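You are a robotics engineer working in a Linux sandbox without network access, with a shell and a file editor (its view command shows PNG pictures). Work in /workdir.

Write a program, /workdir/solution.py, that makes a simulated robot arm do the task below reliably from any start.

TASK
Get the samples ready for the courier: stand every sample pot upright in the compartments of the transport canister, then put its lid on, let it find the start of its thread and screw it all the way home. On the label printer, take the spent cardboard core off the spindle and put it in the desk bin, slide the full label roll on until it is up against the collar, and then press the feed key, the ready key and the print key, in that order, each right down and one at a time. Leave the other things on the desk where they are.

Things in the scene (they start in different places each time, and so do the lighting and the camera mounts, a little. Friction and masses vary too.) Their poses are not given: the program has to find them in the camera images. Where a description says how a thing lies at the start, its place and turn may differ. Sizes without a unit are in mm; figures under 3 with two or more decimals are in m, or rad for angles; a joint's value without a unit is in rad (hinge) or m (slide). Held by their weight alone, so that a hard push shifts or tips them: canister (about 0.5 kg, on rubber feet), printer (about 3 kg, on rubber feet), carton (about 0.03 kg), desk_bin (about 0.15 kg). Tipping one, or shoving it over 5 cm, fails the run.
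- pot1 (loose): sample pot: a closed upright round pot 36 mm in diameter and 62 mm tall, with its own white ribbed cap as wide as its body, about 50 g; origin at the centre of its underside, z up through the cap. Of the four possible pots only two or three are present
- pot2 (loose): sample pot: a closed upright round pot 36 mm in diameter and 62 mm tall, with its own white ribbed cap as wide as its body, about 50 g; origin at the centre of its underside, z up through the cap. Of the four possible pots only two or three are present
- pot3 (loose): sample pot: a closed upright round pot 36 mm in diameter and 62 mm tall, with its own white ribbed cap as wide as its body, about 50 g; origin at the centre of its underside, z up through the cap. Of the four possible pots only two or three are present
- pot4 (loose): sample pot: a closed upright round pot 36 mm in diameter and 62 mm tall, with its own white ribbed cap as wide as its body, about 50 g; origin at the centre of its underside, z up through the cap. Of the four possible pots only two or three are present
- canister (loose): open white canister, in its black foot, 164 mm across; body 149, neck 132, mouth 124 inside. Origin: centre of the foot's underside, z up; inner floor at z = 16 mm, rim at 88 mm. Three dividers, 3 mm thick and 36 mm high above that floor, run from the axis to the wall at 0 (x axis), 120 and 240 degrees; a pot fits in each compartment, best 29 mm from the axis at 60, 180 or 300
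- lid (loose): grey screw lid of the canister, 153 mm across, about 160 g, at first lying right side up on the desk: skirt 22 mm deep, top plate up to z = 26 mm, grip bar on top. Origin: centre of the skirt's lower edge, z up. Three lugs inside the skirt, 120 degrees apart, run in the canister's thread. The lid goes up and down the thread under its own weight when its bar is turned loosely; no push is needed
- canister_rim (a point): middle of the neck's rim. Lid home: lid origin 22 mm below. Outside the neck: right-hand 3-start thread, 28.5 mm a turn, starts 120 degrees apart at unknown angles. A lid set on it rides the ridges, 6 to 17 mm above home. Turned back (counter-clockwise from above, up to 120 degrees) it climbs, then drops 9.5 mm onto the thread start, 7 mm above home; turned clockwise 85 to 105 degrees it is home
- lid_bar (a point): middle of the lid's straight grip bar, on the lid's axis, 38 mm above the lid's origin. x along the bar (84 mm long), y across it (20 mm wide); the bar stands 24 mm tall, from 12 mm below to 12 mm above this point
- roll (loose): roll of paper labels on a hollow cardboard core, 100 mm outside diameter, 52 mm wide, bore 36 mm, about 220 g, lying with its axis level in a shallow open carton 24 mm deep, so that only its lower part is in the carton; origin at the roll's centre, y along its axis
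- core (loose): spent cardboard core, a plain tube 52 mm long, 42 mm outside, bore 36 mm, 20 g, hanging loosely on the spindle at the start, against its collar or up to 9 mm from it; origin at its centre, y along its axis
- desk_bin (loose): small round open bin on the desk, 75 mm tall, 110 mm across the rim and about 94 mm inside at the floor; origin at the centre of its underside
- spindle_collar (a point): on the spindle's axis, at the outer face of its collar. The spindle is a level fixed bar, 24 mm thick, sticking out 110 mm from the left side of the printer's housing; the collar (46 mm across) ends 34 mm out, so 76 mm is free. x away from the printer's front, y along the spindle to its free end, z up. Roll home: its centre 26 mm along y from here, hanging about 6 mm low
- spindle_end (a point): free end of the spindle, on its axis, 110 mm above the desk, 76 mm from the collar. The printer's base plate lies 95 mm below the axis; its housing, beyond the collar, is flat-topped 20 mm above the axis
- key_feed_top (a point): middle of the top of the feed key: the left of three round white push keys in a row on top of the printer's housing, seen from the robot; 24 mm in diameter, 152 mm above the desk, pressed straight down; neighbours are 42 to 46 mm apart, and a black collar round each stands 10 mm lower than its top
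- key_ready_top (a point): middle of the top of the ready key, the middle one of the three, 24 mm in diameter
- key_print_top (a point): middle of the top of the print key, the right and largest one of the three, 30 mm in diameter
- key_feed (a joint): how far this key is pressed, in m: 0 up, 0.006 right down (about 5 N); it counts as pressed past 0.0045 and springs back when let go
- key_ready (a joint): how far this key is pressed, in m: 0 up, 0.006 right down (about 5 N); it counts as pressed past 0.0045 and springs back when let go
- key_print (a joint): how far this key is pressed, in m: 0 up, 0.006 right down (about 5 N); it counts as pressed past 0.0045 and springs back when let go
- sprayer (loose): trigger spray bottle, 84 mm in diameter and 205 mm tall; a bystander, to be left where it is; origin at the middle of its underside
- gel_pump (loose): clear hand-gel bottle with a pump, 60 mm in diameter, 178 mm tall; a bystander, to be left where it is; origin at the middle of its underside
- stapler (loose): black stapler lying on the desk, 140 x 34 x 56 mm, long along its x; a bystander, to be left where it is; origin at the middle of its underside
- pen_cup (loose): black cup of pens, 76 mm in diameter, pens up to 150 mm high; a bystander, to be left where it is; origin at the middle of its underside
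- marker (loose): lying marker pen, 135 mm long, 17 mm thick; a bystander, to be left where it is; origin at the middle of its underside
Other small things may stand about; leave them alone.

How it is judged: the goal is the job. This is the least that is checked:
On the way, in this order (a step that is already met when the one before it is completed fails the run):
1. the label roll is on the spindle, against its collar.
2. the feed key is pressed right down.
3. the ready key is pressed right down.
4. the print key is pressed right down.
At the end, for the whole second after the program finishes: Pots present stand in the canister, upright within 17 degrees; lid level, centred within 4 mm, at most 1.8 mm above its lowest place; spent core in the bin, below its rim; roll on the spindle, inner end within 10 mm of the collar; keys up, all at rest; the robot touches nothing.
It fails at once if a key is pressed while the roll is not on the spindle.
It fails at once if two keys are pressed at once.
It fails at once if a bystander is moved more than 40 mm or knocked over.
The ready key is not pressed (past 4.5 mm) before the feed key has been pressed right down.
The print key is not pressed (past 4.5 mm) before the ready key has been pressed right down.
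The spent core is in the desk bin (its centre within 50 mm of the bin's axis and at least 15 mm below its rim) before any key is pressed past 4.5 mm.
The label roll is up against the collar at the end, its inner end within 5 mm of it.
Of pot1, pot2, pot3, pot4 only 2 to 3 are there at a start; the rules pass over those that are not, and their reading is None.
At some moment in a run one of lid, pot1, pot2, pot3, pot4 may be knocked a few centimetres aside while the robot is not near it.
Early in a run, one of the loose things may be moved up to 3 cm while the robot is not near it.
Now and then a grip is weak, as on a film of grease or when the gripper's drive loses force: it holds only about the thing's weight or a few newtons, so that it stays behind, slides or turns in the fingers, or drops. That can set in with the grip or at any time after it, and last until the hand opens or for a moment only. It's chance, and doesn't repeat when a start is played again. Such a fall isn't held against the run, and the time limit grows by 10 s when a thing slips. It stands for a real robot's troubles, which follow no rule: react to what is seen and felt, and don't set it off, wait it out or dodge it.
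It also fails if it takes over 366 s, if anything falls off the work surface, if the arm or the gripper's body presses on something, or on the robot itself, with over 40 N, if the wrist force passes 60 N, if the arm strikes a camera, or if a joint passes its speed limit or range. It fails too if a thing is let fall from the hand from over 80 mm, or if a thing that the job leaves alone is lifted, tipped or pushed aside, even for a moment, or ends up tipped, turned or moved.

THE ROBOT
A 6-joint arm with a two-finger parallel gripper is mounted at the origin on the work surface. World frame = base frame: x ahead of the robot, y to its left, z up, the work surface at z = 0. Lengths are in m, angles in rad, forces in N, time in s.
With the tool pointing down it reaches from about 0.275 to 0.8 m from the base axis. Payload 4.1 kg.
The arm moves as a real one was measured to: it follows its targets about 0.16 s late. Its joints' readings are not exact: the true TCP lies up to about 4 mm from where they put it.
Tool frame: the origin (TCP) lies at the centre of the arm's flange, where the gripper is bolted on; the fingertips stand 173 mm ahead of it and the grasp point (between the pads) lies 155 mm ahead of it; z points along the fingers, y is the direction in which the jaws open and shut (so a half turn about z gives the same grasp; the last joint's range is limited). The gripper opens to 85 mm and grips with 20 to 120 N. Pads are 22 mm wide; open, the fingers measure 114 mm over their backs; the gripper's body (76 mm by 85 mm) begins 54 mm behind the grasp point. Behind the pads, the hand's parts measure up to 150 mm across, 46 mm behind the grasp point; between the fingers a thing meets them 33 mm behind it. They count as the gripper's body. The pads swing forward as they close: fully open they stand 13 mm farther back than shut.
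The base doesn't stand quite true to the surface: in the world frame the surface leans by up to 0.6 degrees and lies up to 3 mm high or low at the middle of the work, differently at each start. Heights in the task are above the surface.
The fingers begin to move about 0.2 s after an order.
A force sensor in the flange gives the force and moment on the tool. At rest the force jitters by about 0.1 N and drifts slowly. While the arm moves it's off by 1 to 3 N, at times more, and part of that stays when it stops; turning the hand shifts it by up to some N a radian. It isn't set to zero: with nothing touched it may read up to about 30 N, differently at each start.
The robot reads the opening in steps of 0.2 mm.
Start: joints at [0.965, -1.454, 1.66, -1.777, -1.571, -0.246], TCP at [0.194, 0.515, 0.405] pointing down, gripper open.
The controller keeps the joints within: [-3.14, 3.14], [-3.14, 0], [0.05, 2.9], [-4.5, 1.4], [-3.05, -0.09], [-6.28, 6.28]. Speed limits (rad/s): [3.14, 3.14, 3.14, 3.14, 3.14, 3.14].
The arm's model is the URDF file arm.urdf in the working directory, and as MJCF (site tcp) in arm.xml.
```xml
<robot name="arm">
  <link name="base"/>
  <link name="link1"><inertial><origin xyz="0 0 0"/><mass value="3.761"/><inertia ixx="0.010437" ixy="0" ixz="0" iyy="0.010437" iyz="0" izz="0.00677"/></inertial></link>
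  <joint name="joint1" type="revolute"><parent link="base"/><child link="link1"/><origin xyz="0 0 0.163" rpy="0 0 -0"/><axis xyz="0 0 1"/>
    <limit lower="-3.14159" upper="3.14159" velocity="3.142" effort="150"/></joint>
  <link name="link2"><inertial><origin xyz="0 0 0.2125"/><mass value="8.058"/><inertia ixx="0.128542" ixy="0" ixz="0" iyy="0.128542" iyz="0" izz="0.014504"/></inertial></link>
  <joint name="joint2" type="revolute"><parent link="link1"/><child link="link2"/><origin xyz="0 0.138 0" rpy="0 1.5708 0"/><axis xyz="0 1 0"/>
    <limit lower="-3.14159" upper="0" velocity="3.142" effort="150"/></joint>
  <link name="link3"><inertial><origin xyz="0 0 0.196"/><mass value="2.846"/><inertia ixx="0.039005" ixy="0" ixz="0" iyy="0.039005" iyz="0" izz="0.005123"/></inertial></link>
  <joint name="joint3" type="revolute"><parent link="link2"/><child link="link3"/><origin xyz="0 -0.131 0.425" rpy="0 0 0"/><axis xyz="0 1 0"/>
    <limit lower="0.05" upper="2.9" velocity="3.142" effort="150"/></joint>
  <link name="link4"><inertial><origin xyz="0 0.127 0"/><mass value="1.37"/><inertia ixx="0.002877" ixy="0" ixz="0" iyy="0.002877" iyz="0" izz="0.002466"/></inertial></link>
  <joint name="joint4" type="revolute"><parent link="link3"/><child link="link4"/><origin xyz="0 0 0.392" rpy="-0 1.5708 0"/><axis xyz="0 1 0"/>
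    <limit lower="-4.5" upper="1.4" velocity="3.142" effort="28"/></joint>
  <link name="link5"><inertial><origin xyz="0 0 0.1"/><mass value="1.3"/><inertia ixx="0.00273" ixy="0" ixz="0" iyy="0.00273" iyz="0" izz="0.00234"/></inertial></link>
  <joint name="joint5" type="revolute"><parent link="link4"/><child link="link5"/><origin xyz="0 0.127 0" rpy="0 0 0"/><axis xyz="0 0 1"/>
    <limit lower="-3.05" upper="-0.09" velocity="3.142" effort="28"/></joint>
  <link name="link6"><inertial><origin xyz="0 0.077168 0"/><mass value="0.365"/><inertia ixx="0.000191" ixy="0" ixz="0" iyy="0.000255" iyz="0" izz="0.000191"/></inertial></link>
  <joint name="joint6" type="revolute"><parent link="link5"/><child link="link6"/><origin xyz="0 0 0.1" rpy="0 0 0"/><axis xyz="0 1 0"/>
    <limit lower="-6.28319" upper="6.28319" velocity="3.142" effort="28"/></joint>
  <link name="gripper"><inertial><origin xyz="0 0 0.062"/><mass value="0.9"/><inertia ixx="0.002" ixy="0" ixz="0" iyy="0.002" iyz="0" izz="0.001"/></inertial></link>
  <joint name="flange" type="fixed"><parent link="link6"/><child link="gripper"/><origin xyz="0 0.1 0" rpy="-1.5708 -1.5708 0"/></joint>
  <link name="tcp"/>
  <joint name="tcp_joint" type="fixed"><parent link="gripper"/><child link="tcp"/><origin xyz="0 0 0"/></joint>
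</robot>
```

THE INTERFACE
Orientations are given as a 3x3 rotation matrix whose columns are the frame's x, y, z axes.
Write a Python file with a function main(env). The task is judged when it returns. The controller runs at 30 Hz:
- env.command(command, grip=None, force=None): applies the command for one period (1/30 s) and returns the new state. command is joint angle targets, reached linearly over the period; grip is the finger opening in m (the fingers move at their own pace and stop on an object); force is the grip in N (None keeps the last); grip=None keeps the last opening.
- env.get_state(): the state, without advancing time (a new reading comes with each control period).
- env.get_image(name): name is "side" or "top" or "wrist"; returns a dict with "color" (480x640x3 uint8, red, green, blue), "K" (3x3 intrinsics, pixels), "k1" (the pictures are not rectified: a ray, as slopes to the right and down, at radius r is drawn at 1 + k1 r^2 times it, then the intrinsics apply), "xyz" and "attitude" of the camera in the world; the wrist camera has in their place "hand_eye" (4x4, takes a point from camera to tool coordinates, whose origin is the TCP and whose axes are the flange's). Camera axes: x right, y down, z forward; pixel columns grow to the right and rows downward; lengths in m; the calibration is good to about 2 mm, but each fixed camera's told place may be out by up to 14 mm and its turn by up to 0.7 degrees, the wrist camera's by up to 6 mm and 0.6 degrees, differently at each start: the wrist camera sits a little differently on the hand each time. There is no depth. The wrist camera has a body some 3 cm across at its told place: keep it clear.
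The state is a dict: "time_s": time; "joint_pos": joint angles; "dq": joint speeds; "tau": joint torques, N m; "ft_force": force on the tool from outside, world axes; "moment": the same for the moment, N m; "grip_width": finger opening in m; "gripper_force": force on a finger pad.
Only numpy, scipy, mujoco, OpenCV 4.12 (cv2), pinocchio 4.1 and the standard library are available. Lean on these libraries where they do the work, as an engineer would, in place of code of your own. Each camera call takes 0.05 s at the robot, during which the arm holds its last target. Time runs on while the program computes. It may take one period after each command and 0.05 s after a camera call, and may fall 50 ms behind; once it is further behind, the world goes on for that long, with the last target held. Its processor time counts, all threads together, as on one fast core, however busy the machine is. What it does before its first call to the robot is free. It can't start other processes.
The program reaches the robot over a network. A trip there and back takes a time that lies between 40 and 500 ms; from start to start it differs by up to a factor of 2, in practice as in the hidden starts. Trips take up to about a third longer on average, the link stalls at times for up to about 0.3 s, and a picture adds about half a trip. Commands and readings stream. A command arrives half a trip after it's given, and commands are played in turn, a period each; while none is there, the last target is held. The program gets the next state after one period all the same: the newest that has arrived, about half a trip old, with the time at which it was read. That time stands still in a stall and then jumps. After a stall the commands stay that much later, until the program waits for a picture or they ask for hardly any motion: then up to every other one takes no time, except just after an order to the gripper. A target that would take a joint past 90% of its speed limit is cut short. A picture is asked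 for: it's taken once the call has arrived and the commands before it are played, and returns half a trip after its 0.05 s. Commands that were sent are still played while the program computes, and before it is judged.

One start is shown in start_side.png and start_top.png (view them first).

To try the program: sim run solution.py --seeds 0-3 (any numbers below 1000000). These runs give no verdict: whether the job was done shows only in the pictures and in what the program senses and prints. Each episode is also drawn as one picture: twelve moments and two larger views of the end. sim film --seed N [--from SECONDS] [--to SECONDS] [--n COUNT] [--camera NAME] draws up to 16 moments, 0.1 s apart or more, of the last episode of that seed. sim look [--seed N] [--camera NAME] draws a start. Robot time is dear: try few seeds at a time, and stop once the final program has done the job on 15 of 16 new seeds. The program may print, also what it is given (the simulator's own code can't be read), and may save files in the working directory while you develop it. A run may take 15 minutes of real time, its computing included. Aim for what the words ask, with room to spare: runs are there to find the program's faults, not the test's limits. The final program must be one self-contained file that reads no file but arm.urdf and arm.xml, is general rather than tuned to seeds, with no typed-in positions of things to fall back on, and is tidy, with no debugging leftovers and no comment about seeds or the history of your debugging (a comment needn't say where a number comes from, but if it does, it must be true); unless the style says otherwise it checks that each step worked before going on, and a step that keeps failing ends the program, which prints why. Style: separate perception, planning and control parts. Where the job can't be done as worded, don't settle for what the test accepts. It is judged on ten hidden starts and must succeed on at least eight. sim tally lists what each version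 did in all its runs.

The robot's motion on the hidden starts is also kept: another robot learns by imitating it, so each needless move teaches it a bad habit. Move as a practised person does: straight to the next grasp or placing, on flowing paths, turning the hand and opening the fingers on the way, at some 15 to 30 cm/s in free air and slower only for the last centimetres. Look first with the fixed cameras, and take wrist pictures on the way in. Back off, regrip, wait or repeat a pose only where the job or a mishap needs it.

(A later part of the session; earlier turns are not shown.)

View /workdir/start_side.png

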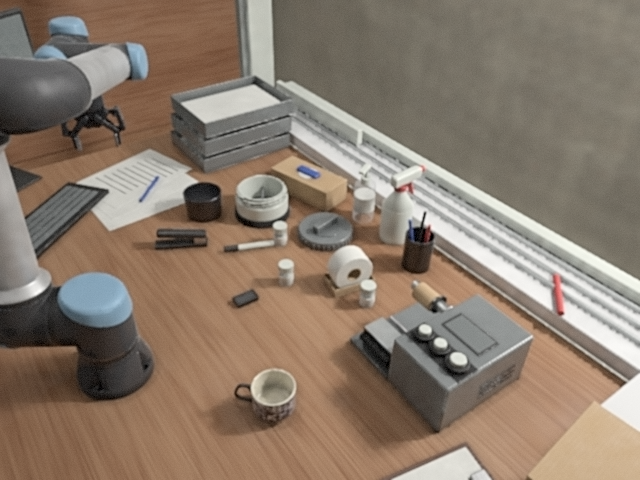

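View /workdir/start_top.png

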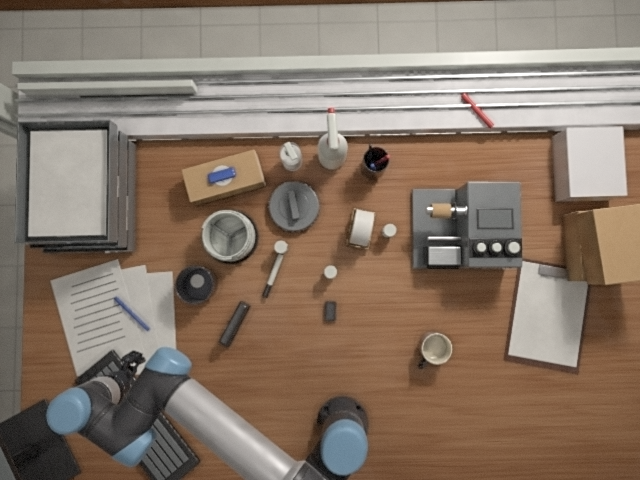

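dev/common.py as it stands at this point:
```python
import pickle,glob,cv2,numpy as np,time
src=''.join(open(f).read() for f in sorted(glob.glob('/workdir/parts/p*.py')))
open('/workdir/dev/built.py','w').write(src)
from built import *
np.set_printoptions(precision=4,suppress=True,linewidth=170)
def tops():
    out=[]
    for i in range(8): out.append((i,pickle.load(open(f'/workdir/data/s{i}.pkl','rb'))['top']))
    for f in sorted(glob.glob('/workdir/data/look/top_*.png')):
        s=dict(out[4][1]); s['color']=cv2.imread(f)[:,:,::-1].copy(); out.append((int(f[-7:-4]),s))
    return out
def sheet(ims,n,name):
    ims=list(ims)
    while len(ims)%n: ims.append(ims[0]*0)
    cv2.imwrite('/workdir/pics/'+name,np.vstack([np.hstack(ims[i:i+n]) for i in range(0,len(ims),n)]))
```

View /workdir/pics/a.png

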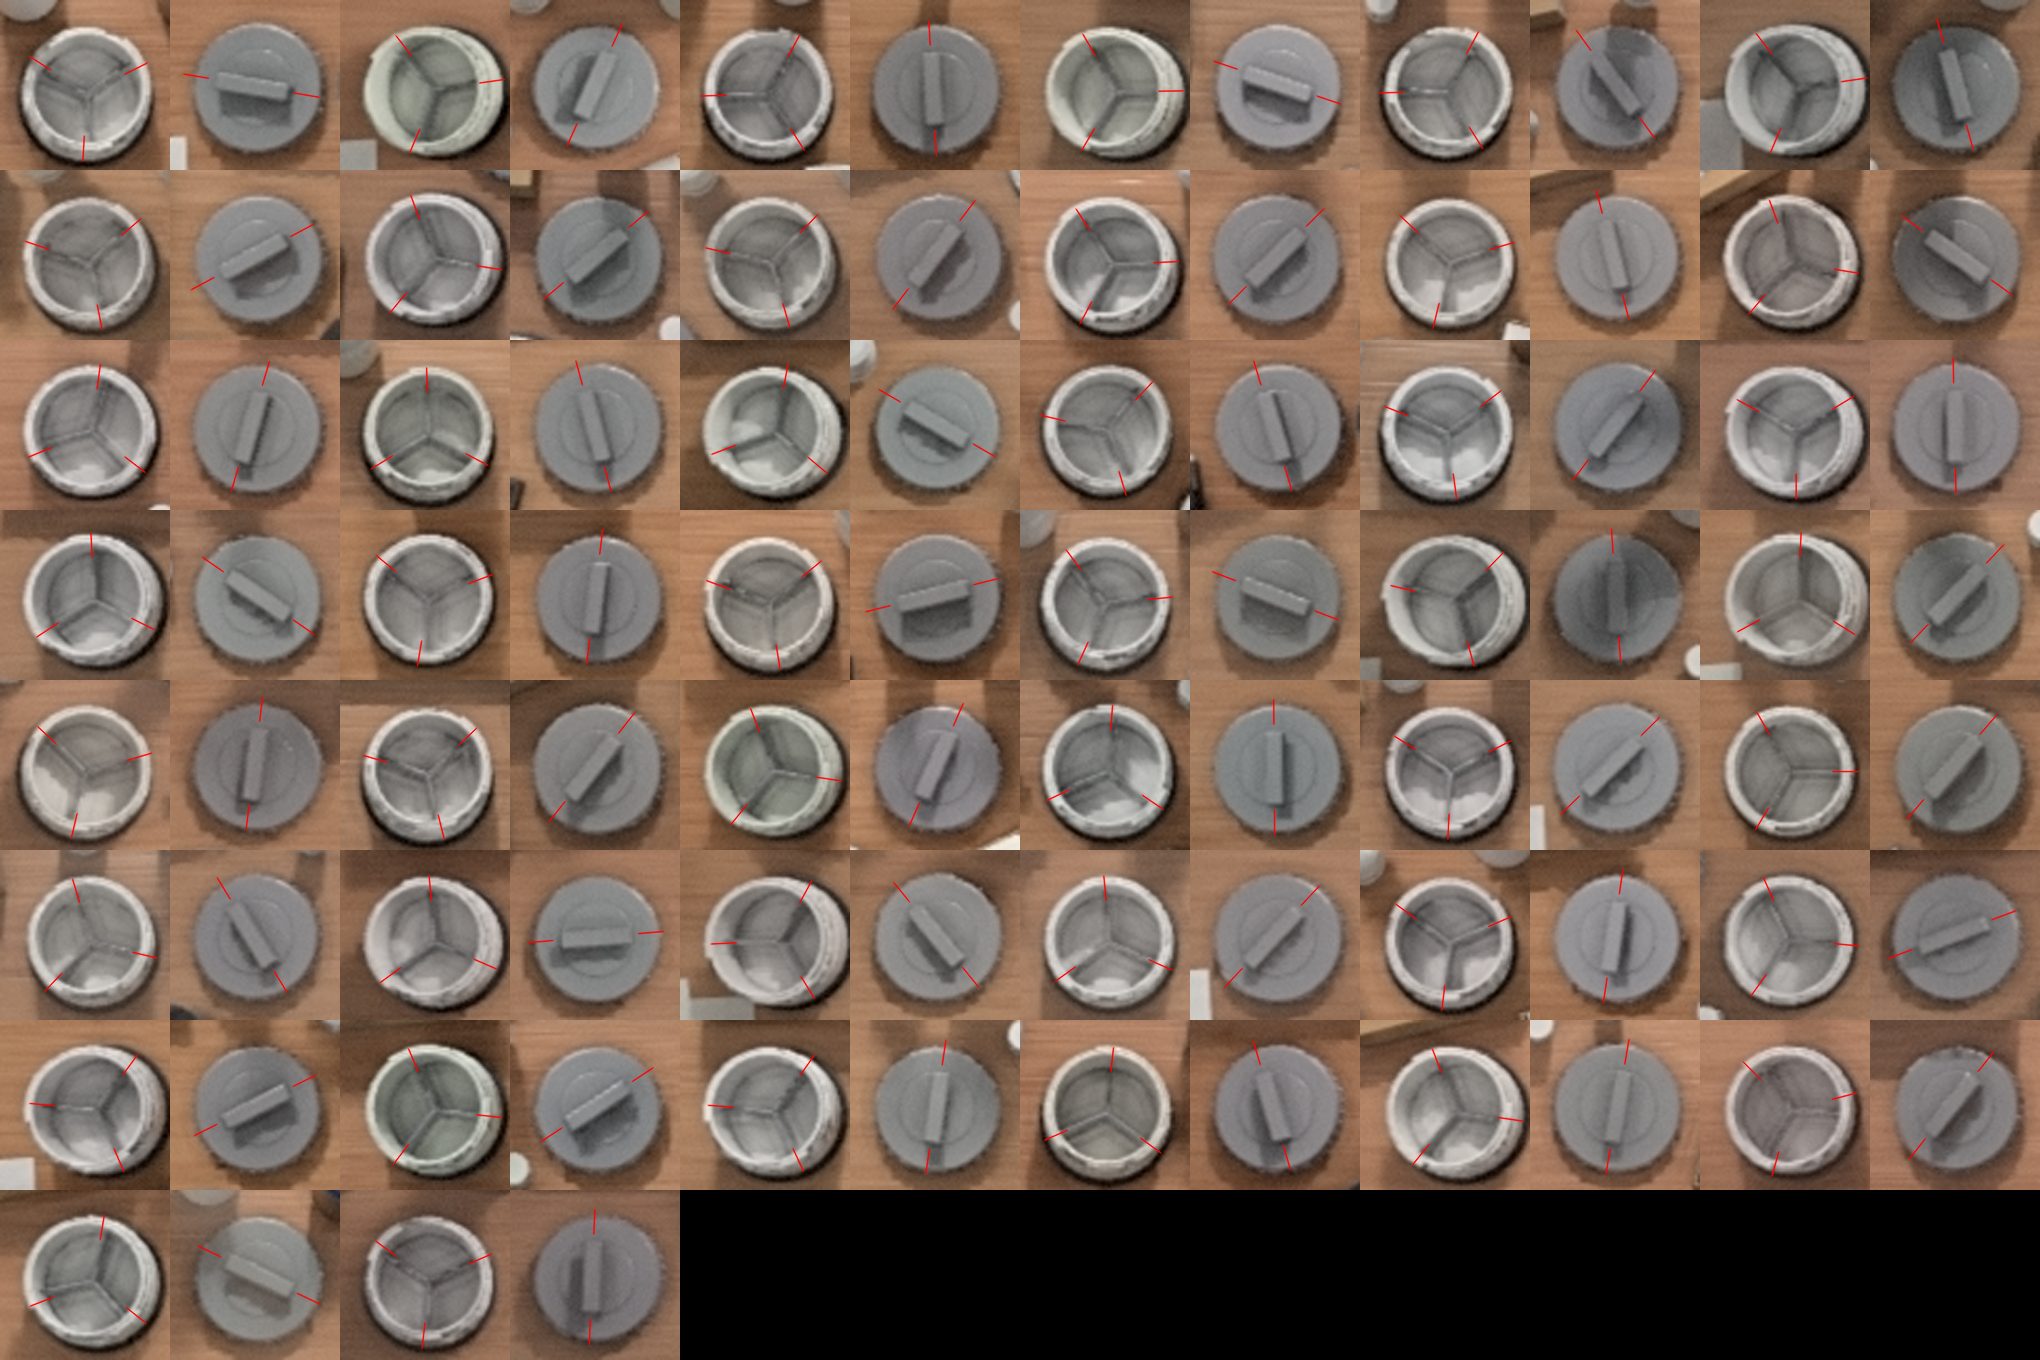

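```bash
cd /workdir/dev; cat > t6.py <<'E'
from common import *
ims=[]
for i,s in tops():
    if i not in (3,106,108,129,131,109,116): continue
    p=Picture.from_fixed_camera(s); S=Survey(p); th=S.pots([])[-1]
    o=p.project(th.point).astype(int)-34; ims.append(cv2.resize(s['color'][o[1]:o[1]+68,o[0]:o[0]+68,::-1],(200,200),interpolation=cv2.INTER_CUBIC))
b=cv2.imread('../pics/b.png'); cv2.imwrite('../pics/a.png',np.vstack([np.hstack(ims+[ims[0]*0]),b]))
E
python t6.py
```

View /workdir/pics/a.png

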